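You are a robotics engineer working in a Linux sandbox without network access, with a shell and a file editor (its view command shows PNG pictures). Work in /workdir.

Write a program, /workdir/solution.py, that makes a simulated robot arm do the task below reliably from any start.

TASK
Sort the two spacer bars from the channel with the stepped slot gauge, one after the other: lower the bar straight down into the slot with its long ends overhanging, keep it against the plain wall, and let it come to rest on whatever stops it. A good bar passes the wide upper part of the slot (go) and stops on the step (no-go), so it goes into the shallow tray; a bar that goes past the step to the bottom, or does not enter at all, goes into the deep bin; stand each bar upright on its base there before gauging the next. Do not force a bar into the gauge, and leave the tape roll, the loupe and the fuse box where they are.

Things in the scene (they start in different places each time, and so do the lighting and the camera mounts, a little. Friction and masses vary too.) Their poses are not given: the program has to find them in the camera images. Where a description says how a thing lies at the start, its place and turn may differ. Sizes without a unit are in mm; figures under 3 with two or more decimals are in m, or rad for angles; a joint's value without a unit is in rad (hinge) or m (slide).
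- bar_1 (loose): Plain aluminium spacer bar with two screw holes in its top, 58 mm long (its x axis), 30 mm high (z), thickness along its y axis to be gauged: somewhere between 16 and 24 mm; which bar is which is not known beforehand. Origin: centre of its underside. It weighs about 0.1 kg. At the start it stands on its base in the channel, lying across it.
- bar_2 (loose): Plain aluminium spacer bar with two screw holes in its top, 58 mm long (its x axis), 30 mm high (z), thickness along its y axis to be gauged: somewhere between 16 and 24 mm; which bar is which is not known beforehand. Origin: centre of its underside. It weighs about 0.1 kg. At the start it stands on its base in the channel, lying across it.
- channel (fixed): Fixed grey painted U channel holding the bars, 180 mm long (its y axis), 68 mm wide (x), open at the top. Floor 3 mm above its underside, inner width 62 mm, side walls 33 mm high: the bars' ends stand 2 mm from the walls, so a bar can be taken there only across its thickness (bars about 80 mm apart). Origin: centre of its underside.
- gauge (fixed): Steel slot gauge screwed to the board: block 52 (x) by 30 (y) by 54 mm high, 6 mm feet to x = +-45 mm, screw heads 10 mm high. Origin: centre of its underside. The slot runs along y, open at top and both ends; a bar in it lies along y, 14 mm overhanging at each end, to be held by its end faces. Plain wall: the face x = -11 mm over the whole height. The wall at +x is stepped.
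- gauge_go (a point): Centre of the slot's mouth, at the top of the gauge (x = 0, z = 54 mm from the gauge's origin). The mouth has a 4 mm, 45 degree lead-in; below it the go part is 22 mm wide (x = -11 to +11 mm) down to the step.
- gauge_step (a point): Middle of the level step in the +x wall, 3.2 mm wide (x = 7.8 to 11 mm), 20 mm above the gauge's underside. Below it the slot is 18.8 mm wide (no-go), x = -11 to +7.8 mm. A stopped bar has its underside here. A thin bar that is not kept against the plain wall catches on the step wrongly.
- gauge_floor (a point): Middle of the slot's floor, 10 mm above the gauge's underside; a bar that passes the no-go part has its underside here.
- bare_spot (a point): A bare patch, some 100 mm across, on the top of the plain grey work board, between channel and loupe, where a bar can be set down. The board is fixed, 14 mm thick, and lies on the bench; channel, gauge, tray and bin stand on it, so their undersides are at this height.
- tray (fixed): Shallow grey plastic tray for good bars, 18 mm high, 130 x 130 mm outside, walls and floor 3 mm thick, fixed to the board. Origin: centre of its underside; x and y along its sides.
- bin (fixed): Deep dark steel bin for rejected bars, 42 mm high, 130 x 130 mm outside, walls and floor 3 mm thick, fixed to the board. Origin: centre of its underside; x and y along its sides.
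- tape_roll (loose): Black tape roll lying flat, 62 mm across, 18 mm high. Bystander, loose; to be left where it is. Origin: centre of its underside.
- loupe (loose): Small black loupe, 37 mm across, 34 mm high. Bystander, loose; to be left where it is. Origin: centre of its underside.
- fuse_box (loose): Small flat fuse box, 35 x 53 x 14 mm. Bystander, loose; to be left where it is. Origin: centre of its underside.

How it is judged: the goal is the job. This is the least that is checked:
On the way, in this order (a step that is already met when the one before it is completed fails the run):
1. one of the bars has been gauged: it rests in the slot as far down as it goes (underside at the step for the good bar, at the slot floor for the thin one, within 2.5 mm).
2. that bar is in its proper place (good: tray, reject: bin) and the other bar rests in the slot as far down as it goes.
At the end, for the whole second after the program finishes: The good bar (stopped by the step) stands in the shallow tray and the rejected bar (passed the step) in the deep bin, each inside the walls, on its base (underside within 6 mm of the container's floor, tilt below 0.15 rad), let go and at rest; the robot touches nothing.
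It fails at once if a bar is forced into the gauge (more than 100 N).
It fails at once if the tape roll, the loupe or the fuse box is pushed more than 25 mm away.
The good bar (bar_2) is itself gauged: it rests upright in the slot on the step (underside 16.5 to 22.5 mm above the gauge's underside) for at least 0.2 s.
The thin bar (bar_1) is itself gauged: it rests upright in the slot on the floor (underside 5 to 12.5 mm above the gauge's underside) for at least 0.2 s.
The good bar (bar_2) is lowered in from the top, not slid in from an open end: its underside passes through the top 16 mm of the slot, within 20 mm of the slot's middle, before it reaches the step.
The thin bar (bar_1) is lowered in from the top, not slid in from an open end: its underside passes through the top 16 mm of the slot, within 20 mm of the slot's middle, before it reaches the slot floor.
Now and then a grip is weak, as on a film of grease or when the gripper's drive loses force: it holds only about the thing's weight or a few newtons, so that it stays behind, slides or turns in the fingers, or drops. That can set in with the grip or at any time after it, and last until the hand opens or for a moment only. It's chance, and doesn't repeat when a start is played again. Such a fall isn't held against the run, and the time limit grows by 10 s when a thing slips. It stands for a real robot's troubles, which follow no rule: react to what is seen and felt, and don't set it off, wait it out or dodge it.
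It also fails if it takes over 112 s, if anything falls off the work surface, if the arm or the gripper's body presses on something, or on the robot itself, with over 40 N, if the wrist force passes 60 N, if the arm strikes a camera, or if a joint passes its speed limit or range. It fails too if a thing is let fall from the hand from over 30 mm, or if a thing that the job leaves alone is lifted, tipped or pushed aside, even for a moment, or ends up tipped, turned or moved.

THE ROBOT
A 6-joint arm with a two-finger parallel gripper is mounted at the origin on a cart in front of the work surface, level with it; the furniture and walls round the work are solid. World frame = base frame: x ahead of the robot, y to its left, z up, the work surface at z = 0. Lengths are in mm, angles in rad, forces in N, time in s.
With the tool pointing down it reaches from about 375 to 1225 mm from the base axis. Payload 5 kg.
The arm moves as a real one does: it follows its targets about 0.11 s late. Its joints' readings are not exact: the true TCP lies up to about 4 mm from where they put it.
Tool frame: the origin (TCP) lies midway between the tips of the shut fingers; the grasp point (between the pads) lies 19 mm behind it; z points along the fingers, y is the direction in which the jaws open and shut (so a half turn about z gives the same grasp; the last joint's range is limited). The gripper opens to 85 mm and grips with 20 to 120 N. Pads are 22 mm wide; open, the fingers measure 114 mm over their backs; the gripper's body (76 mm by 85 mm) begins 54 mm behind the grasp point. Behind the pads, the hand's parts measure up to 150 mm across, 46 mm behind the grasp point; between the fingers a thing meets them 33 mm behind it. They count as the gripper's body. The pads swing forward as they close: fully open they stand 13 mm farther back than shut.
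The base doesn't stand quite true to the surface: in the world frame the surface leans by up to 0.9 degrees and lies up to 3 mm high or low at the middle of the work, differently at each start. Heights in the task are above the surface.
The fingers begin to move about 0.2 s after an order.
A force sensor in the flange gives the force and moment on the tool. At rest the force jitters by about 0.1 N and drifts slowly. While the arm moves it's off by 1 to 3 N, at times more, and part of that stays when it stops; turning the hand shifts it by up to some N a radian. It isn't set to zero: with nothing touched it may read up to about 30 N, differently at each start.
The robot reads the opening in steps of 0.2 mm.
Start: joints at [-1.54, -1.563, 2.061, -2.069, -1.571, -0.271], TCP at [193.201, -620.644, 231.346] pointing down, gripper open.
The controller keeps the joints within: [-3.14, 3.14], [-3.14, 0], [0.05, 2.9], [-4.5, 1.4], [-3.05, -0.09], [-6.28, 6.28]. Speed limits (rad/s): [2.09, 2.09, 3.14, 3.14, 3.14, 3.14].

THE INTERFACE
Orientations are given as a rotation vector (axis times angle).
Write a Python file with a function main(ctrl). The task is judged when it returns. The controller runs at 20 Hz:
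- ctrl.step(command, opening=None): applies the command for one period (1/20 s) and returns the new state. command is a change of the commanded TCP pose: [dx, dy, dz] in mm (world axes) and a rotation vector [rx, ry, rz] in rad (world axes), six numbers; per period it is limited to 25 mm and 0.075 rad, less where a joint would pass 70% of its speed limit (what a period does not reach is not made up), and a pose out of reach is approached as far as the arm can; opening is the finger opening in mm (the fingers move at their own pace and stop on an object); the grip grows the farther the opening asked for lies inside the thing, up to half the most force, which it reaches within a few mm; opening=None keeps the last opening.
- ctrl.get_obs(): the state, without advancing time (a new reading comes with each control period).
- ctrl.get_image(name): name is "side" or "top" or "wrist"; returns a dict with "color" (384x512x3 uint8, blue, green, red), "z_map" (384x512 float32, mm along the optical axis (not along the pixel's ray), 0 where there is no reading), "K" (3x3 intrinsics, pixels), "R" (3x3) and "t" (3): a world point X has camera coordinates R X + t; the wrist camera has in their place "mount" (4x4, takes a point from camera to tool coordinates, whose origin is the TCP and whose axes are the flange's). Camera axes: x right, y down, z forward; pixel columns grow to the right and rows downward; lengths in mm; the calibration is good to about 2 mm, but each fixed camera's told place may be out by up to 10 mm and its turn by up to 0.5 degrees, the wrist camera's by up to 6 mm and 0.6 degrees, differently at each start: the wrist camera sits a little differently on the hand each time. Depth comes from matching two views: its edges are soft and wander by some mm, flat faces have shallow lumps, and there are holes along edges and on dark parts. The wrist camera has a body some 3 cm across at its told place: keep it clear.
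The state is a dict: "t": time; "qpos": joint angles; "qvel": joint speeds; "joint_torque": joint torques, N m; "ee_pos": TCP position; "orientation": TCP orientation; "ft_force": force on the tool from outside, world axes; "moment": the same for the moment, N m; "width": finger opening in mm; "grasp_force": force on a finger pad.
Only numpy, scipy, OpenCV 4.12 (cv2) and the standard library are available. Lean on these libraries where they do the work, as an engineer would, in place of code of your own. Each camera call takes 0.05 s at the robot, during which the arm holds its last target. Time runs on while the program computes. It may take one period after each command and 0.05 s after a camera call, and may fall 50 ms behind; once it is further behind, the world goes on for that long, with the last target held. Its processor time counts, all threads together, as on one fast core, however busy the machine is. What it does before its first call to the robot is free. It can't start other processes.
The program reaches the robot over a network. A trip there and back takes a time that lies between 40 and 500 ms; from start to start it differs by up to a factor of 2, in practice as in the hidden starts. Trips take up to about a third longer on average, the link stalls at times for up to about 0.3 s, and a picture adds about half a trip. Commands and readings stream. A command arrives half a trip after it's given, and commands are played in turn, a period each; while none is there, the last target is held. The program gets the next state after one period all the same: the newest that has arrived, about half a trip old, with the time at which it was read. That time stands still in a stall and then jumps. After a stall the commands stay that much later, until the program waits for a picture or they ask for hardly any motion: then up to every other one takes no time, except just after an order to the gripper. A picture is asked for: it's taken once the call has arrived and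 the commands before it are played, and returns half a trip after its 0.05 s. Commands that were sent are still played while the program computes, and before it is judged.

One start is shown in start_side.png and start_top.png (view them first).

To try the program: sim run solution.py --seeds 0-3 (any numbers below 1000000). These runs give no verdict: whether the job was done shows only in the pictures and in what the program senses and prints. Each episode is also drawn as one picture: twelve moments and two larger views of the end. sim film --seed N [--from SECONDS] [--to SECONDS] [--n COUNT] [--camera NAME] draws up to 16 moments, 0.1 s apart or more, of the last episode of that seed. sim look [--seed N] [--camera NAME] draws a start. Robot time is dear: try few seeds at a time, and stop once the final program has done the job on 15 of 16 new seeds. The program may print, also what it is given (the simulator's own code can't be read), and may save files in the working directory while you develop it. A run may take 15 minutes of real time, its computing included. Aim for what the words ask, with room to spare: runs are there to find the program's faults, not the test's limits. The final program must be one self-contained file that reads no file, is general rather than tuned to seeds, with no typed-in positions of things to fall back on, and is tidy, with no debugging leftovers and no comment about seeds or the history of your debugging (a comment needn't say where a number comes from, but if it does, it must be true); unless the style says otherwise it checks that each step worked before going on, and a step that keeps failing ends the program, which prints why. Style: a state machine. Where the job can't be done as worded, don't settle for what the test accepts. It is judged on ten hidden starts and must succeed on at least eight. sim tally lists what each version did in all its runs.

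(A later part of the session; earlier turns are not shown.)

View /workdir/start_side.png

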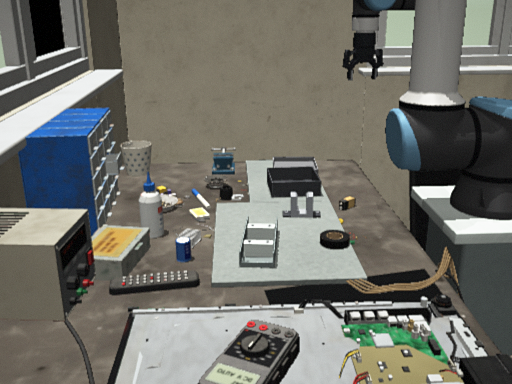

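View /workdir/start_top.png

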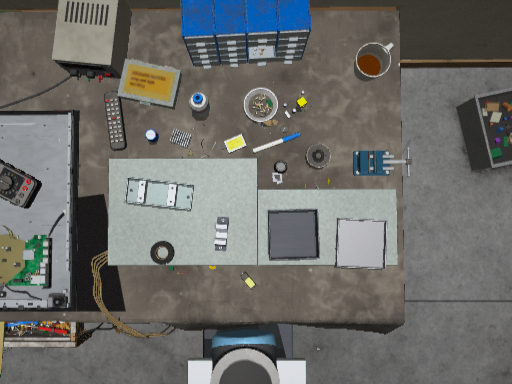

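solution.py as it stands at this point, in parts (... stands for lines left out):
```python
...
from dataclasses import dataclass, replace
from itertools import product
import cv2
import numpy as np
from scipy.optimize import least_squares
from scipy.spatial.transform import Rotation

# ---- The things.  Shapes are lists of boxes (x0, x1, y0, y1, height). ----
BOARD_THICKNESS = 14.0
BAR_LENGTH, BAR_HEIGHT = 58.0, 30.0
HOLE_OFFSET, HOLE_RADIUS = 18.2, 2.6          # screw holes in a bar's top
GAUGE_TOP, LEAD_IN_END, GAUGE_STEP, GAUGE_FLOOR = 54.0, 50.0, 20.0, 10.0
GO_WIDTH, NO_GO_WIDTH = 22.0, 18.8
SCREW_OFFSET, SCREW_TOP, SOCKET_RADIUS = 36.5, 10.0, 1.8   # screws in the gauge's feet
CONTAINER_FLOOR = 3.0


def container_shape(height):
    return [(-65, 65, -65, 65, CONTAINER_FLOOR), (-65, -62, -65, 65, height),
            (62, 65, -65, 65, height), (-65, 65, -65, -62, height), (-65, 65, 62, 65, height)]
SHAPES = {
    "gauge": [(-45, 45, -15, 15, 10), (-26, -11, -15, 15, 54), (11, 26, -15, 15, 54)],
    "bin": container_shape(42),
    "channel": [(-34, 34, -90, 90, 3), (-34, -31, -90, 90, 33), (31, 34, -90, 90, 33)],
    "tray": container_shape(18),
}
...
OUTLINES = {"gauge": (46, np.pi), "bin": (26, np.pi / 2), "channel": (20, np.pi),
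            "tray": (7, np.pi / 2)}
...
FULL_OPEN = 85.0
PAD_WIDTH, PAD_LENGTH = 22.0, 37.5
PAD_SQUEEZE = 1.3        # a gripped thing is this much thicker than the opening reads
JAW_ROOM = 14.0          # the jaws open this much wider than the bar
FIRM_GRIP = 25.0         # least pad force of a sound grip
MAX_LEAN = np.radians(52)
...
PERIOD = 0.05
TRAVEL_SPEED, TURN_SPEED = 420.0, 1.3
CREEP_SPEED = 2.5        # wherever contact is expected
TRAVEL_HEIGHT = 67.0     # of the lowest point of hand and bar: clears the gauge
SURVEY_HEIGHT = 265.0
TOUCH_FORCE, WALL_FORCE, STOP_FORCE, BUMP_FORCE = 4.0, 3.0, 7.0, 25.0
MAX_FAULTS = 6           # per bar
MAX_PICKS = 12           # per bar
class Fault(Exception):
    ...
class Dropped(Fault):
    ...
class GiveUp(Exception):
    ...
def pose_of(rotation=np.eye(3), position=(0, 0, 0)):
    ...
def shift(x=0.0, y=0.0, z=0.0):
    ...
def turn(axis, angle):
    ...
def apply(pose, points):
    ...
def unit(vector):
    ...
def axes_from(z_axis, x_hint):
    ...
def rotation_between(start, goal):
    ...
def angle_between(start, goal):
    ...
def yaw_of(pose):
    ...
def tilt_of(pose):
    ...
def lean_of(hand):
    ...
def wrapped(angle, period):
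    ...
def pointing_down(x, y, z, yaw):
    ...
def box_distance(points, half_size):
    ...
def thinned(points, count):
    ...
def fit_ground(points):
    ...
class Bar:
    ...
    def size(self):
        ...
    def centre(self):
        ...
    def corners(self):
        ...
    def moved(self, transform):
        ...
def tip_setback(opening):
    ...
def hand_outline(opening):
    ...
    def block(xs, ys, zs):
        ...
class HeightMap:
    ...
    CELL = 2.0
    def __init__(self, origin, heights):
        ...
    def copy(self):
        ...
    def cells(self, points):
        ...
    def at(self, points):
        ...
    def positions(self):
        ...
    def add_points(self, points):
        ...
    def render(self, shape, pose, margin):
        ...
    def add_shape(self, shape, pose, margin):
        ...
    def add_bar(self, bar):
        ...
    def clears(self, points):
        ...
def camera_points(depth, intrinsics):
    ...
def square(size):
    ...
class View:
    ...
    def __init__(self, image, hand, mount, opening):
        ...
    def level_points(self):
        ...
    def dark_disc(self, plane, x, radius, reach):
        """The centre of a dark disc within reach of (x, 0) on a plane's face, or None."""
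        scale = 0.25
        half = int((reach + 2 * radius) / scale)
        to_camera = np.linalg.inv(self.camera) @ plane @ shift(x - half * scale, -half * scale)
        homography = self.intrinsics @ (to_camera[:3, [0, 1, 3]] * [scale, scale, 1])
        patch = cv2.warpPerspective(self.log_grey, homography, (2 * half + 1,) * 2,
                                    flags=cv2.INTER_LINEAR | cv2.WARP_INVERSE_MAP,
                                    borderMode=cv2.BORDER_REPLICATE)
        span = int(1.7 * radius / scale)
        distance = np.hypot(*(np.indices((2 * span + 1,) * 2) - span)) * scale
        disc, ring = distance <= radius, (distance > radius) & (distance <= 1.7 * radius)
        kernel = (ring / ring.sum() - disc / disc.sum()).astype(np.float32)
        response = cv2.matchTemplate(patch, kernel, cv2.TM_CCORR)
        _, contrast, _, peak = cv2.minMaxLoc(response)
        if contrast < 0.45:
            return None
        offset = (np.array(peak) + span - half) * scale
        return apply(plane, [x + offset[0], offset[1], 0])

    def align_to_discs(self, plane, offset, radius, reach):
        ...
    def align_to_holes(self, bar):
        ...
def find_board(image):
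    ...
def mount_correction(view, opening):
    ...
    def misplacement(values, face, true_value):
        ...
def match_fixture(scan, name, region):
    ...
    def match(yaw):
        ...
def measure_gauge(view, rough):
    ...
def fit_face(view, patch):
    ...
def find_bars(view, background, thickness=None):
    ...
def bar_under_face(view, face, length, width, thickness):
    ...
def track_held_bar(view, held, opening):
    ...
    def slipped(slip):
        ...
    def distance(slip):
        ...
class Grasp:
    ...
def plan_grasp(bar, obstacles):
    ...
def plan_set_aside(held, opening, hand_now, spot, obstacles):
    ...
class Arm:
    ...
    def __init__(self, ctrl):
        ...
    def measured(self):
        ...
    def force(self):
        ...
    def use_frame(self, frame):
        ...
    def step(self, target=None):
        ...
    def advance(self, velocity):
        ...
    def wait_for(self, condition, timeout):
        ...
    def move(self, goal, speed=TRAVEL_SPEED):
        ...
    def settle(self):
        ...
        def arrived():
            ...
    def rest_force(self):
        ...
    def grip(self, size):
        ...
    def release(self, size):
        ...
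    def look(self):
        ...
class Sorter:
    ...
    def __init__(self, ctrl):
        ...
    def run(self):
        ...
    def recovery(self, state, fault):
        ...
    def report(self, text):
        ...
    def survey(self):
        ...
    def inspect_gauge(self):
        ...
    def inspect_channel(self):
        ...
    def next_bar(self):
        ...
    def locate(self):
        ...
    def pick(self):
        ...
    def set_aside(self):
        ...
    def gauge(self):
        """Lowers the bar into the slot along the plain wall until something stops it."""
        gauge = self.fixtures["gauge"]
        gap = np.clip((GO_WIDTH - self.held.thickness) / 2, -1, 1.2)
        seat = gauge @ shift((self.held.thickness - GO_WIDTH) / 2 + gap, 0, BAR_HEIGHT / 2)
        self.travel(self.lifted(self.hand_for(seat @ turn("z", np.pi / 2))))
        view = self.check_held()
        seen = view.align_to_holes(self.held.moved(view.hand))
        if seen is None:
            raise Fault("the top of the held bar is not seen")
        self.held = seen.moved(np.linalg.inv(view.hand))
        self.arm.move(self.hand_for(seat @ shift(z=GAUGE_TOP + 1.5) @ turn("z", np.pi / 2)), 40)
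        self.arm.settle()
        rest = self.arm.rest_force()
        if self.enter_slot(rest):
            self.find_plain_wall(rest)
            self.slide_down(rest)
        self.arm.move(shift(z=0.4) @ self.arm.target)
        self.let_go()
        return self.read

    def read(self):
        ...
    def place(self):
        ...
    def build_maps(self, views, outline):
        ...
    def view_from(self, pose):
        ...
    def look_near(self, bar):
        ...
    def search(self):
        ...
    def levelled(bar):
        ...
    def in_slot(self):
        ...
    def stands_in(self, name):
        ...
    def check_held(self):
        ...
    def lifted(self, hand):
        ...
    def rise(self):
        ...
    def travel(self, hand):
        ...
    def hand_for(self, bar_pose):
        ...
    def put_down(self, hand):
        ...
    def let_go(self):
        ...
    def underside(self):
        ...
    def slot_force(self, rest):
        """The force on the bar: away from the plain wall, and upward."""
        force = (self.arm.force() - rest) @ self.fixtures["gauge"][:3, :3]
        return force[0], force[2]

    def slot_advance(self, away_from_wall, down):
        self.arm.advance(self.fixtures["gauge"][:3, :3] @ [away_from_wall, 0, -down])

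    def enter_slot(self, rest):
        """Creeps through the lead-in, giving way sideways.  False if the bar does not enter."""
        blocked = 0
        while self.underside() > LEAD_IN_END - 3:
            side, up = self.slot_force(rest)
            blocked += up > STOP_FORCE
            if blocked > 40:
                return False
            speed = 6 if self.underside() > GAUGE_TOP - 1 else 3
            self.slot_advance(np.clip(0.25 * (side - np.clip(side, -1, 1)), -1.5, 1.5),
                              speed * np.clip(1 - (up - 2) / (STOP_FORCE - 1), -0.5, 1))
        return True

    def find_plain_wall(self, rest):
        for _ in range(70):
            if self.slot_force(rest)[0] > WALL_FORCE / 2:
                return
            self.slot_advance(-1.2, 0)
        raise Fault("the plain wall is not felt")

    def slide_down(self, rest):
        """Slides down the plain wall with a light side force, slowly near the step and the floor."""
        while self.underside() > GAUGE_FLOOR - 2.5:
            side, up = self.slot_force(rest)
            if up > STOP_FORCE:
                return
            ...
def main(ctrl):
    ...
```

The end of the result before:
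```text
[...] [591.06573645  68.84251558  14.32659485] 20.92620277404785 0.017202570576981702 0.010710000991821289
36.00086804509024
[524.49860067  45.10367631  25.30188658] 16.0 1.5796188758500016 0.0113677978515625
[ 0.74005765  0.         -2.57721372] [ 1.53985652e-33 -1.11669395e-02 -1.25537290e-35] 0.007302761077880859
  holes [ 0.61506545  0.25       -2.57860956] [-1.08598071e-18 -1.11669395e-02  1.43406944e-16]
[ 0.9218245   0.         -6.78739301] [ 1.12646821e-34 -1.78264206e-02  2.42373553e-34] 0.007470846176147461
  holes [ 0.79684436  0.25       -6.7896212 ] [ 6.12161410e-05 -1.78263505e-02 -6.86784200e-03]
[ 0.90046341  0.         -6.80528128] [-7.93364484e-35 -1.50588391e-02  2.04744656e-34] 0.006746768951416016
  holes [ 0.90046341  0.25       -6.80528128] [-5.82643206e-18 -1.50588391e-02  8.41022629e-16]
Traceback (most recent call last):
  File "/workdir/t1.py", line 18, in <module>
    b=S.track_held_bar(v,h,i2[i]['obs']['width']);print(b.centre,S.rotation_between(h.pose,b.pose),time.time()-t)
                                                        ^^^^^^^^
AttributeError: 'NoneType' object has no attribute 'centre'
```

```bash
cd /workdir; python3 - <<'E'
s=open('solution.py').read()
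s=s.replace("18.2, 2.6 ","18.0, 2.6 ").replace("36.5, 10.0","37.0, 10.0")
s=s.replace('''        _, contrast, _, peak = cv2.minMaxLoc(response)
        if contrast < 0.45:
            return None
        offset = (np.array(peak) + span - half) * scale
''','''        if response.max() < 0.45:
            return None
        peak = cv2.moments(np.maximum(response - 0.8 * response.max(), 0))
        offset = (np.array([peak["m10"], peak["m01"]]) / peak["m00"] + span - half) * scale
''')
open('solution.py','w').write(s)
E
cat > dev.py <<'E'
import sys,pickle,time,numpy as np,functools
sys.path.insert(0,'/workdir')
import solution as S
class Rec:
    def __init__(s,c): s.c=c;s.ims=[];s.log=[];s.state='';s.m=None;s.hook=None
    def get_obs(s): return s.c.get_obs()
    def step(s,c,o=None):
        if s.hook:o=s.hook(s,o)
        r=s.c.step(c,o);s.log.append((r,s.state,s.m.arm.target[:3,3].copy(),o));return r
    def get_image(s,n):
        im=dict(s.c.get_image(n));im['obs']=s.c.get_obs();im['name']=n;im['state']=s.state;im['frame']=s.m.arm.frame;im['shift']=s.m.arm.mount_shift.copy();s.ims.append(im);return im
def main(ctrl,hook=None):
    S.cv2.setNumThreads(1)
    r=Rec(ctrl);m=S.Sorter(r);r.m=m;r.hook=hook;tl=[]
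    def wrap(n,quiet=False):
        f=getattr(m,n)
        @functools.wraps(f)
        def g(*a):
            r.state=n;tl.append(f"{n}@{m.arm.state['t']:.1f}")
            x=f(*a)
            if n in('enter_slot','find_plain_wall','slide_down'):
                G=m.fixtures['gauge'];b=m.held.moved(np.linalg.inv(G)@m.arm.measured())
                tl.append(f"(gap {b.centre[0]-b.thickness/2+11:.2f} z {b.centre[2]-15:.1f} t {b.thickness:.1f} F {np.round(m.slot_force(a[0]),1)})")
            return x
        setattr(m,n,g)
    for n in 'survey inspect_gauge inspect_channel locate pick set_aside gauge read place enter_slot find_plain_wall slide_down'.split():wrap(n)
    try: m.run()
    except S.GiveUp as e: print('GIVEUP',e)
    finally:
        print(' '.join(tl));print('mount',m.arm.mount_shift.round(1),{k:(*v[:3,3].round(1).tolist(),round(float(S.yaw_of(v)),2)) for k,v in m.fixtures.items()},m.spot[:2,3] if m.spot is not None else 0)
        fn=f'data/r_{time.time_ns()//10**8%10**6}.pkl';print(fn)
        pickle.dump(dict(ims=r.ims,log=r.log,fix=m.fixtures,scen=(m.scenery.origin,m.scenery.heights) if m.scenery else None,spot=m.spot),open(fn,'wb'))
E
sim run dev.py --seeds 2-2
```

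```text
seed 2: ran (87.08 s, 0.38 s of it while the program computed)
  peaks (forces smoothed over 0.04 s; joint_speed as a share of its limit): {'wrist_N': 22.81, 'joint_speed': 0.41}
  printed:
    [ 12.3 s] set_aside: the bar has left the fingers
    [ 39.7 s] the bar rests on the step (underside at 19.2 mm): to the tray
    [ 49.3 s] the bar stands in the tray
    [ 76.7 s] the bar rests on the floor (underside at 9.7 mm): to the bin
    [ 85.6 s] the bar stands in the bin
    [ 85.6 s] both bars are sorted
    survey@0.0 inspect_gauge@4.7 inspect_channel@6.8 locate@8.4 pick@9.4 set_aside@12.3 locate@12.3 pick@14.6 set_aside@18.7 locate@23.9 pick@26.7 gauge@29.7 enter_slot@31.6 (gap 0.73 z 47.7 t 20.4 F [-0.   0.5]) find_plain_wall@34.1 (gap 0.12 z 47.0 t 20.4 F [ 1.6 -0.4]) slide_down@35.1 (gap 0.14 z 19.6 t 20.4 F [-1.9 10.2]) read@39.4 pick@39.7 place@42.4 locate@48.0 locate@49.3 pick@51.1 set_aside@53.9 locate@59.0 pick@61.8 gauge@64.9 enter_slot@66.6 (gap 1.10 z 47.7 t 17.3 F [ 0.5 -0. ]) find_plain_wall@69.0 (gap 0.06 z 46.9 t 17.3 F [ 1.7 -0.4]) slide_down@70.3 (gap 0.06 z 9.6 t 17.3 F [-1.9 10.3]) read@76.4 pick@76.7 place@79.4 locate@84.4
    mount [ 5.6 -1.7 -1.6] {'gauge': (486.2, 96.0, -0.2, 0.27), 'bin': (504.2, -246.2, 0.0, 0.0), 'channel': (602.2, 247.8, 0.0, -0.1), 'tray': (512.2, -62.2, 0.0, 0.0)} [608.22229004  79.79138184]
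    data/r_146044.pkl
seed 2 drawn, picture: /workdir/pics/film_4_2.png
1 run
```

View /workdir/pics/film_4_2.png

```bash
cd /workdir; cat > lg.py <<'E'
import sys,pickle,numpy as np
d=pickle.load(open(sys.argv[1],'rb'));a,b=map(float,sys.argv[2:4]);k=int(sys.argv[4]) if len(sys.argv)>4 else 1
L=[l for l in d['log'] if a<=l[0]['t']<=b];f0=L[0][0]['ft_force']
for o,s,p,op in L[::k]:print(f"{o['t']:.2f} {s[:8]:8}",o['ee_pos'].round(1),p.round(1),(o['ft_force']-f0).round(1),f"op {op:.1f} w {o['width']:.1f} g {o['grasp_force']:.1f}")
E
python3 lg.py data/r_146044.pkl 9.4 12.4; python3 lg.py data/r_146044.pkl 69 84.5 3
```

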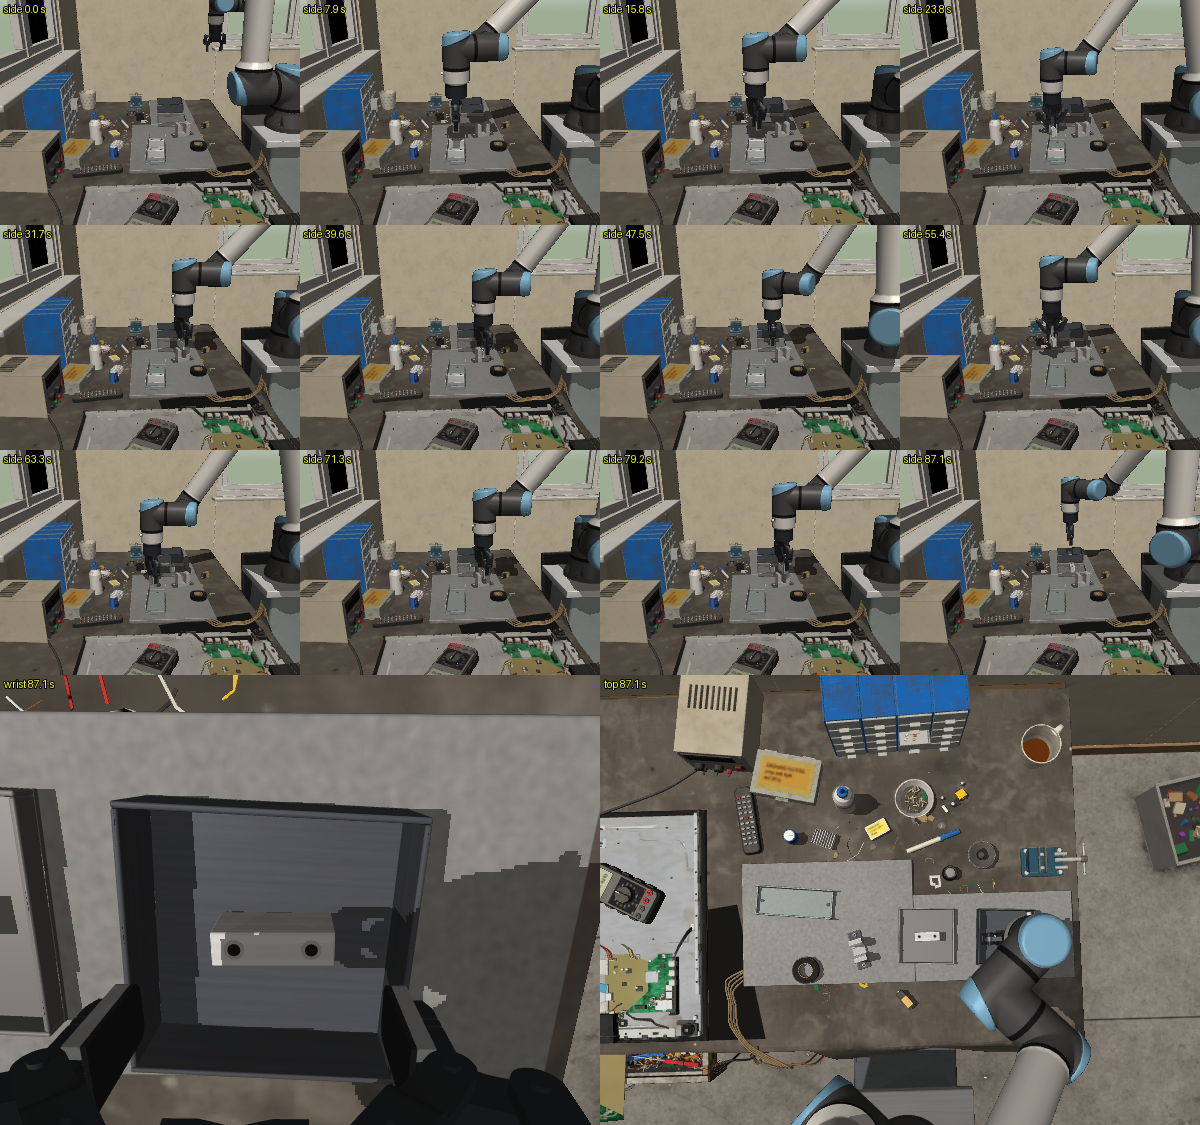

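```text
9.44 pick     [597.5 206.5  84.8] [598. 207.  67.] [0. 0. 0.] op 34.7 w 85.0 g 0.0
9.49 pick     [597.5 206.5  84.8] [598.1 207.   67. ] [-0.1  0.  -0.1] op 34.7 w 85.0 g 0.0
9.54 pick     [597.5 206.5  84.8] [598.2 207.   67. ] [-0.1 -0.1 -0.1] op 34.7 w 85.0 g 0.0
9.59 pick     [597.5 206.5  84.8] [598.3 207.   67. ] [-0.2  0.  -0. ] op 34.7 w 85.0 g 0.0
9.62 pick     [597.5 206.5  84.8] [598.3 207.   65.1] [-0.1  0.1 -0. ] op 34.7 w 85.0 g 0.0
9.62 pick     [597.5 206.5  84.8] [598.3 207.   61.2] [-0.1  0.1 -0. ] op 34.7 w 85.0 g 0.0
9.75 pick     [597.7 206.5  84.8] [598.3 207.   55.3] [0.  0.  0.2] op 34.7 w 85.0 g 0.0
9.80 pick     [597.7 206.5  84.8] [598.3 207.   47.6] [0.  0.  0.1] op 34.7 w 80.6 g 0.0
9.85 pick     [597.8 206.5  84.8] [598.3 207.   39.8] [-0.1  0.1  0. ] op 34.7 w 73.9 g 0.0
9.89 pick     [597.8 206.5  84.8] [598.3 207.   32. ] [-0.2  0.2 -0.2] op 34.7 w 68.2 g 0.0
9.94 pick     [597.9 206.5  84.5] [598.3 207.   24.2] [-0.2 -0.2  0.4] op 34.7 w 61.0 g 0.0
9.98 pick     [598.  206.5  83.6] [598.3 207.   18.4] [ 0.  -0.2  1.2] op 34.7 w 54.8 g 0.0
10.05 pick     [598.2 206.5  79.7] [598.3 207.   14.5] [0.3 0.  1.9] op 34.7 w 44.8 g 0.0
10.09 pick     [598.2 206.6  75.5] [598.3 207.   12.5] [ 1.  -0.7  1.3] op 34.7 w 38.2 g 0.0
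10.13 pick     [598.3 206.6  70.3] [598.3 207.   12.5] [ 0.3 -1.   0.9] op 34.7 w 34.9 g 0.0
10.19 pick     [598.2 206.7  61.9] [598.3 207.   12.5] [-0.3 -0.9  0.2] op 34.7 w 34.9 g 0.0
10.24 pick     [598.2 206.7  54.2] [598.3 207.   12.5] [-0.6 -1.4  0.3] op 34.7 w 34.9 g 0.0
10.29 pick     [598.2 206.7  46.7] [598.3 207.   12.5] [ 0.7 -1.  -0.6] op 34.7 w 34.9 g 0.0
10.34 pick     [598.  206.7  40.3] [598.3 207.   12.5] [-0.   0.2 -0.5] op 34.7 w 34.9 g 0.0
10.40 pick     [597.9 206.8  34.8] [598.3 207.   12.5] [-0.4 -0.  -0.8] op 34.7 w 34.9 g 0.0
10.45 pick     [597.9 206.8  32.1] [598.3 207.   12.5] [ 0.1 -0.1 -1. ] op 34.7 w 34.9 g 0.0
10.50 pick     [597.9 206.8  30.8] [598.3 207.   12.5] [-0.4 -0.2 -0.5] op 34.7 w 34.9 g 0.0
10.54 pick     [598.  206.8  30.5] [598.3 207.   12.5] [-0.2 -0.2 -0.2] op 34.7 w 34.9 g 0.0
10.60 pick     [598.1 206.8  30.3] [598.3 207.   12.5] [-0.3 -0.4  0.1] op 28.7 w 34.9 g 0.0
10.64 pick     [598.1 206.8  30.3] [598.3 207.   12.5] [-0.  -0.3  0.1] op 27.1 w 34.9 g 0.0
10.69 pick     [598.2 206.8  30.3] [598.3 207.   12.5] [ 0.3 -0.2  0.4] op 25.5 w 34.9 g 0.0
10.74 pick     [598.2 206.8  30.3] [598.3 207.   12.5] [-0.1 -0.   0. ] op 23.9 w 34.9 g 0.0
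10.79 pick     [598.2 206.8  30.3] [598.3 207.   12.5] [ 0.  -0.2  0.2] op 22.3 w 34.9 g 0.0
10.84 pick     [598.2 206.8  30.3] [598.3 207.   12.5] [-0.  -0.3  0.1] op 20.7 w 34.9 g 0.0
10.88 pick     [598.2 206.8  30.4] [598.3 207.   12.5] [-0.1 -0.4 -0. ] op 19.1 w 34.9 g 0.0
10.94 pick     [598.2 206.8  30.4] [598.3 207.   12.5] [ 0.  -0.3  0. ] op 17.5 w 32.4 g 0.0
10.99 pick     [598.2 206.8  30.4] [598.3 207.   12.5] [ 0.4 -0.4 -0. ] op 15.9 w 27.5 g 0.0
11.05 pick     [598.2 206.8  30.4] [598.3 207.   12.5] [ 0.1 -0.3 -0. ] op 14.3 w 25.8 g 0.0
11.09 pick     [598.2 206.8  30.4] [598.3 207.   12.5] [ 0.  -0.3  0. ] op 14.3 w 24.2 g 0.0
11.14 pick     [598.2 206.8  30.4] [598.3 207.   12.5] [ 0.2 -0.4 -0. ] op 14.3 w 22.6 g 0.0
11.19 pick     [598.2 206.8  30.4] [598.3 207.   12.5] [ 0.1 -0.5  0.3] op 14.3 w 21.1 g 0.1
11.24 pick     [598.2 206.8  30.4] [598.3 207.   12.5] [ 0.7 -0.5  1.1] op 14.3 w 19.8 g 25.4
11.30 pick     [598.4 206.9  30.6] [598.3 207.   12.5] [0.  0.1 5.2] op 14.3 w 19.1 g 59.5
11.34 pick     [598.4 206.9  30.6] [598.3 207.   12.5] [-0.2 -0.2  3.6] op 14.3 w 19.1 g 59.4
11.38 pick     [598.4 206.9  30.6] [598.3 207.   14. ] [-0.1 -0.3  3.6] op 14.3 w 19.1 g 59.4
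11.45 pick     [598.4 206.9  30.6] [598.3 207.   16.8] [-0.2 -0.4  3.5] op 14.3 w 19.1 g 59.4
11.49 pick     [598.4 206.9  30.6] [598.3 207.   21.1] [-0.4 -0.2  3.6] op 14.3 w 19.1 g 59.4
11.54 pick     [598.4 206.9  30.6] [598.3 207.   26.8] [-0.2 -0.2  3.7] op 14.3 w 19.1 g 59.4
11.58 pick     [598.4 206.8  30.6] [598.3 207.   33.9] [ 0.6 -0.3 -1. ] op 14.3 w 19.1 g 59.0
11.65 pick     [598.  206.8  31.5] [598.3 207.   41.1] [ 0.  -0.6 -1.8] op 14.3 w 19.1 g 58.9
11.70 pick     [597.9 206.8  33.6] [598.3 207.   48.2] [ 0.1 -0.3 -2. ] op 14.3 w 19.1 g 58.9
11.74 pick     [597.8 206.7  36.4] [598.3 207.   55.3] [ 0.3  0.6 -1.8] op 14.3 w 19.1 g 58.9
11.79 pick     [597.8 206.7  41. ] [598.3 207.   62.5] [ 0.2 -0.1 -1.4] op 14.3 w 19.1 g 58.9
11.84 pick     [597.8 206.6  47. ] [598.3 207.   68.2] [ 0.5 -0.7 -2.2] op 14.3 w 19.1 g 58.9
11.88 pick     [597.8 206.6  52.5] [598.3 207.   72.5] [ 0.4 -0.9 -1.7] op 14.3 w 19.1 g 58.9
11.95 pick     [597.9 206.6  61.9] [598.3 207.   75.3] [ 0.6  0.  -0.1] op 14.3 w 19.1 g 58.9
12.00 pick     [597.9 206.5  69. ] [598.3 207.   76.8] [ 0.3 -0.9 -1.1] op 14.3 w 19.1 g 58.9
12.35 set_asid [597.9 206.4  94.5] [598.4 205.8  76.8] [ 0.7 -0.4 -0.3] op 14.3 w 14.4 g 0.0
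69.02 find_pla [484.4  95.6  69.8] [484.8  96.   52.9] [0. 0. 0.] op 51.6 w 56.6 g 63.8
69.17 find_pla [484.4  95.6  69.4] [484.7  95.9  52.9] [-0.1  0.  -0.5] op 51.6 w 56.6 g 63.8
69.32 find_pla [484.3  95.6  69.1] [484.5  95.9  52.9] [-0.2 -0.1 -0.3] op 51.6 w 56.6 g 63.8
69.47 find_pla [484.2  95.5  69.1] [484.3  95.8  52.9] [-0.2  0.1 -0. ] op 51.6 w 56.6 g 63.8
69.62 find_pla [484.   95.5  69.1] [484.1  95.8  52.9] [-0.4 -0.1 -0.3] op 51.6 w 56.6 g 63.8
69.77 find_pla [483.8  95.4  69.1] [484.   95.7  52.9] [-0.5 -0.   0.2] op 51.6 w 56.6 g 63.8
69.92 find_pla [483.7  95.4  69.1] [483.9  95.7  52.9] [-0.7 -0.1 -0.1] op 51.6 w 56.6 g 63.8
70.08 find_pla [483.5  95.4  69.1] [483.7  95.6  52.9] [-0.6 -0.1 -0.2] op 51.6 w 56.6 g 63.8
70.22 find_pla [483.4  95.3  69.1] [483.5  95.6  52.9] [ 0.6  0.4 -0.1] op 51.6 w 56.6 g 63.8
70.37 slide_do [483.4  95.3  69.2] [483.4  95.6  51.7] [ 1.7  1.1 -0.2] op 51.6 w 56.6 g 63.9
70.52 slide_do [483.4  95.2  69.3] [483.4  95.6  49.9] [2.7 1.6 0.1] op 51.6 w 56.6 g 63.9
70.67 slide_do [483.4  95.2  68.1] [483.4  95.6  48.1] [3.  0.7 0.6] op 51.6 w 56.6 g 63.9
70.83 slide_do [483.4  95.2  66.3] [483.5  95.6  46.3] [2.9 1.2 1.2] op 51.6 w 56.6 g 63.9
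70.97 slide_do [483.4  95.2  64.6] [483.5  95.6  44.5] [2.9 0.7 1.2] op 51.6 w 56.6 g 63.9
71.12 slide_do [483.5  95.2  62.7] [483.5  95.6  42.7] [ 2.9  1.  -0.1] op 51.6 w 56.6 g 63.9
71.26 slide_do [483.5  95.2  61.1] [483.5  95.6  40.9] [2.8 1.3 0.7] op 51.6 w 56.6 g 63.9
71.42 slide_do [483.5  95.3  59.1] [483.5  95.6  39.1] [2.2 1.4 0.5] op 51.6 w 56.6 g 63.9
71.57 slide_do [483.5  95.3  57.4] [483.5  95.6  37.3] [2.9 1.3 0.6] op 51.6 w 56.6 g 63.9
71.71 slide_do [483.5  95.3  55.7] [483.5  95.6  35.5] [2.4 1.3 1.1] op 51.6 w 56.6 g 63.9
71.87 slide_do [483.5  95.3  53.8] [483.5  95.6  33.7] [2.7 0.9 1. ] op 51.6 w 56.6 g 63.9
72.03 slide_do [483.6  95.3  51.9] [483.5  95.6  31.9] [2.5 1.2 0.8] op 51.6 w 56.6 g 63.9
72.17 slide_do [483.6  95.3  50.1] [483.6  95.6  30.1] [2.5 1.1 2. ] op 51.6 w 56.6 g 63.9
72.32 slide_do [483.6  95.3  48.4] [483.6  95.6  28.3] [2.8 1.7 1.5] op 51.6 w 56.6 g 63.9
72.47 slide_do [483.6  95.4  46.5] [483.6  95.6  27.5] [2.5 1.7 0.5] op 51.6 w 56.6 g 63.9
72.62 slide_do [483.6  95.4  44.7] [483.6  95.6  27.1] [2.5 1.7 0.1] op 51.6 w 56.6 g 63.9
72.78 slide_do [483.6  95.4  43.9] [483.6  95.6  26.7] [2.2 1.2 0.8] op 51.6 w 56.6 g 63.9
72.92 slide_do [483.6  95.4  43.5] [483.6  95.6  26.4] [2.  1.1 0.5] op 51.6 w 56.6 g 63.9
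73.07 slide_do [483.6  95.4  43.1] [483.6  95.6  26. ] [2.1 1.  0.9] op 51.6 w 56.6 g 63.9
73.22 slide_do [483.6  95.4  42.7] [483.6  95.6  25.6] [2.1 1.2 0.8] op 51.6 w 56.6 g 63.9
73.37 slide_do [483.6  95.4  42.4] [483.6  95.6  25.2] [2.3 1.2 0.8] op 51.6 w 56.6 g 63.9
73.53 slide_do [483.6  95.4  42. ] [483.6  95.6  24.9] [1.9 1.  0.8] op 51.6 w 56.6 g 63.9
73.67 slide_do [483.6  95.4  41.6] [483.6  95.6  24.5] [2.  1.3 0.6] op 51.6 w 56.6 g 63.9
73.83 slide_do [483.6  95.4  41.2] [483.6  95.6  24.1] [2.  1.  0.8] op 51.6 w 56.6 g 63.9
73.97 slide_do [483.6  95.4  40.9] [483.5  95.6  23.3] [2.1 1.1 1.1] op 51.6 w 56.6 g 63.9
74.12 slide_do [483.6  95.4  40.5] [483.5  95.6  21.5] [2.1 1.  1.4] op 51.6 w 56.6 g 63.9
74.27 slide_do [483.6  95.4  39.6] [483.5  95.6  19.7] [2.1 1.4 1.2] op 51.6 w 56.6 g 63.9
74.42 slide_do [483.6  95.4  37.8] [483.5  95.6  17.9] [2.7 0.7 1.1] op 51.6 w 56.6 g 63.9
74.57 slide_do [483.7  95.4  36.1] [483.5  95.6  17.5] [1.8 0.9 0.8] op 51.6 w 56.6 g 63.9
74.72 slide_do [483.7  95.5  34.5] [483.5  95.6  17.1] [2.2 1.3 0.5] op 51.6 w 56.6 g 63.9
74.87 slide_do [483.7  95.5  33.9] [483.5  95.6  16.7] [2.4 1.6 0.3] op 51.6 w 56.6 g 63.9
75.02 slide_do [483.7  95.5  33.5] [483.5  95.6  16.4] [2.2 1.2 0.5] op 51.6 w 56.6 g 63.9
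75.17 slide_do [483.7  95.5  33.1] [483.5  95.6  16. ] [2.3 0.9 0.4] op 51.6 w 56.6 g 63.9
75.33 slide_do [483.7  95.5  32.7] [483.5  95.6  15.6] [2.1 1.1 0.5] op 51.6 w 56.6 g 63.9
75.45 slide_do [483.7  95.5  32.4] [483.5  95.6  15.2] [1.9 0.8 0.6] op 51.6 w 56.6 g 63.9
75.62 slide_do [483.7  95.5  32. ] [483.5  95.6  14.9] [1.4 1.  0.5] op 51.6 w 56.6 g 63.9
75.77 slide_do [483.8  95.4  31.8] [483.5  95.6  14.7] [-3.3  0.8 12.8] op 51.6 w 56.6 g 65.1
75.92 slide_do [484.1  95.4  31.7] [483.5  95.6  15. ] [-4.4  0.7 20.9] op 51.6 w 56.6 g 66.0
76.08 slide_do [484.3  95.4  31.7] [483.5  95.6  15. ] [-2.3  0.6 16.7] op 72.1 w 56.6 g 65.9
76.22 slide_do [484.2  95.4  31.8] [483.5  95.6  15. ] [ 1.3 -0.1  9.2] op 72.1 w 56.6 g 65.0
76.37 slide_do [483.7  95.4  31.5] [483.5  95.6  15. ] [-0.3 -0.1  1.4] op 72.1 w 62.6 g 0.0
76.84 pick     [483.4  95.5  31.3] [483.8  95.4  15. ] [-0.3  0.1  1.3] op 72.0 w 72.2 g 0.0
76.99 pick     [483.4  95.4  31.2] [484.1  95.1  15. ] [-0.3  0.1  1.1] op 72.0 w 72.2 g 0.0
77.13 pick     [483.7  95.1  31.2] [484.1  95.1  15. ] [-0.6 -0.2  1.1] op 72.0 w 71.9 g 0.0
77.28 pick     [484.   95.   31.2] [484.1  95.1  15. ] [-0.1  0.   1. ] op 64.4 w 71.9 g 0.0
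77.44 pick     [484.   95.   31.2] [484.1  95.1  15. ] [-0.1  0.1  1.1] op 59.6 w 71.9 g 0.0
77.59 pick     [484.   95.   31.2] [484.1  95.1  15. ] [-0. -0.  1.] op 54.8 w 69.5 g 0.0
77.75 pick     [484.   95.   31.2] [484.1  95.1  15. ] [-0.  -0.1  1.2] op 51.6 w 61.5 g 0.0
77.89 pick     [484.2  95.   31.4] [484.1  95.1  15. ] [-0.2  0.9  9.8] op 51.6 w 57.3 g 37.4
78.04 pick     [484.5  94.9  31.6] [484.1  95.1  15.6] [-1.3  0.7  9.7] op 51.6 w 56.8 g 62.1
78.16 pick     [484.5  94.9  31.6] [484.1  95.1  21.8] [-1.3  0.6  9.9] op 51.6 w 56.8 g 62.1
78.34 pick     [483.9  95.   32.5] [484.1  95.1  31.9] [-0.1  0.1 -0.7] op 51.6 w 56.6 g 63.8
78.47 pick     [483.7  95.   34.4] [484.1  95.1  42.1] [ 0.9  0.3 -1.5] op 51.6 w 56.6 g 63.8
78.65 pick     [483.7  94.9  43.9] [484.1  95.1  52.3] [ 0.4  0.1 -0.8] op 51.6 w 56.6 g 63.9
78.78 pick     [483.7  94.8  52.9] [484.1  95.1  62.5] [-0.4  0.7 -0.5] op 51.6 w 56.6 g 63.9
78.94 pick     [483.7  94.8  63.7] [484.1  95.1  70.7] [ 0.6 -0.5  0. ] op 51.6 w 56.6 g 63.9
79.49 place    [483.6  94.6  88.8] [484.3  91.8  72.7] [-0.2  0.5 -1.1] op 51.6 w 56.6 g 63.9
79.64 place    [483.5  94.5  88.8] [486.1  61.7  72.7] [-0.1  1.3 -1.2] op 51.6 w 56.6 g 63.9
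79.78 place    [483.9  86.4  88.8] [489.4   4.8  72.8] [ 0.1  1.1 -0.3] op 51.6 w 56.6 g 63.9
79.93 place    [486.2  53.   88.6] [493.  -55.5  72.8] [-1.7  1.2 -1. ] op 51.6 w 56.6 g 63.8
80.08 place    [489.5   2.   88.3] [ 496.6 -115.7   72.9] [-0.1  0.9 -2.1] op 51.6 w 56.6 g 63.8
80.23 place    [493.4 -61.1  88. ] [ 500.1 -175.9   72.9] [ 0.6 -1.  -0.9] op 51.6 w 56.6 g 63.8
80.39 place    [ 497.1 -124.7   87.6] [ 503.1 -226.1   73. ] [-0.9  0.1 -0.1] op 51.6 w 56.6 g 63.8
80.53 place    [ 500.4 -181.2   87.3] [ 504.3 -246.2   73. ] [ 1.1 -1.5 -0.7] op 51.6 w 56.6 g 63.8
80.68 place    [ 502.9 -227.3   87.1] [ 504.3 -246.2   61. ] [-0.1 -2.4 -0.6] op 51.6 w 56.6 g 63.8
80.83 place    [ 503.8 -244.9   85.9] [ 504.3 -246.2   39. ] [-0.1 -1.   1.4] op 51.6 w 56.6 g 63.8
80.98 place    [ 504.1 -246.8   71.9] [ 504.3 -246.2   33. ] [-0.2 -1.2  0.7] op 51.6 w 56.6 g 63.8
81.14 place    [ 503.8 -246.3   52. ] [ 504.3 -246.2   33. ] [ 0.5 -0.9 -0.6] op 51.6 w 56.6 g 63.9
81.28 place    [ 503.8 -246.3   47. ] [ 504.3 -246.2   33. ] [ 0.2  0.2 -0.6] op 51.6 w 56.6 g 63.9
81.75 place    [ 504.  -246.4   46.8] [ 504.3 -246.2   30.6] [-0.1  0.4 -0.4] op 51.6 w 56.6 g 63.9
81.89 place    [ 504.  -246.4   46.7] [ 504.3 -246.2   23.6] [ 0.1  0.3 -0.2] op 51.6 w 56.6 g 63.9
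82.05 place    [ 504.1 -246.4   42.9] [ 504.3 -246.2   16.5] [-0.4  0.3 -0.3] op 51.6 w 56.6 g 63.9
82.19 place    [ 504.1 -246.3   36.4] [ 504.3 -246.2   10.3] [-0.5 -0.1  0.3] op 51.6 w 56.6 g 63.9
82.34 place    [ 504.1 -246.3   29.4] [ 504.3 -246.2    9.5] [-0.2 -0.5  0.1] op 51.6 w 56.6 g 63.9
82.50 place    [ 504.  -246.2   24.1] [ 504.3 -246.2    9.5] [-0.7  0.  -0.7] op 51.6 w 56.6 g 63.9
82.64 place    [ 504.1 -246.2   23.4] [ 504.3 -246.2    9.5] [ 0.1 -0.6 -0.2] op 51.6 w 56.6 g 63.9
82.80 place    [ 504.1 -246.2   23.3] [ 504.3 -246.2    9.4] [ 0.2 -0.4 -0.2] op 51.6 w 56.6 g 63.9
82.95 place    [ 504.1 -246.2   23.3] [ 504.3 -246.2    9. ] [ 0.4 -0.3 -0.1] op 51.6 w 56.6 g 63.9
83.10 place    [ 504.1 -246.2   23.2] [ 504.3 -246.2    8.6] [-0.1 -0.5  0. ] op 51.6 w 56.6 g 63.9
83.25 place    [ 504.1 -246.2   22.8] [ 504.3 -246.2    8.2] [-0.1  0.1 -0.3] op 51.6 w 56.6 g 63.9
83.38 place    [ 504.1 -246.2   22.5] [ 504.3 -246.2    7.9] [-0.3  0.3 -0.4] op 51.6 w 56.6 g 63.9
83.55 place    [ 504.1 -246.2   22. ] [ 504.3 -246.2    7.5] [ 0.1  0.5 -0.6] op 51.6 w 56.6 g 63.9
83.67 place    [ 504.1 -246.2   21.7] [ 504.3 -246.2    7.1] [-0.4  0.8 -0.5] op 51.6 w 56.6 g 63.9
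83.85 place    [ 504.2 -246.3   21.4] [ 504.3 -246.2    6.7] [-0.9  1.   3.9] op 51.6 w 56.6 g 64.3
84.00 place    [ 504.5 -246.5   21.3] [ 504.3 -246.2    7.1] [-1.   1.4 10.2] op 72.1 w 56.6 g 65.0
84.14 place    [ 504.6 -246.6   21.3] [ 504.3 -246.2    7.1] [ 0.1 -0.3  6.2] op 72.1 w 56.6 g 64.6
84.29 place    [ 504.5 -246.6   21.3] [ 504.3 -246.2    7.1] [-0.1 -0.2  0.3] op 72.1 w 58.2 g 3.5
84.44 locate   [ 504.2 -246.3   21.1] [ 504.3 -246.2    9.1] [-0.   0.   1.3] op 72.1 w 72.2 g 0.0
```

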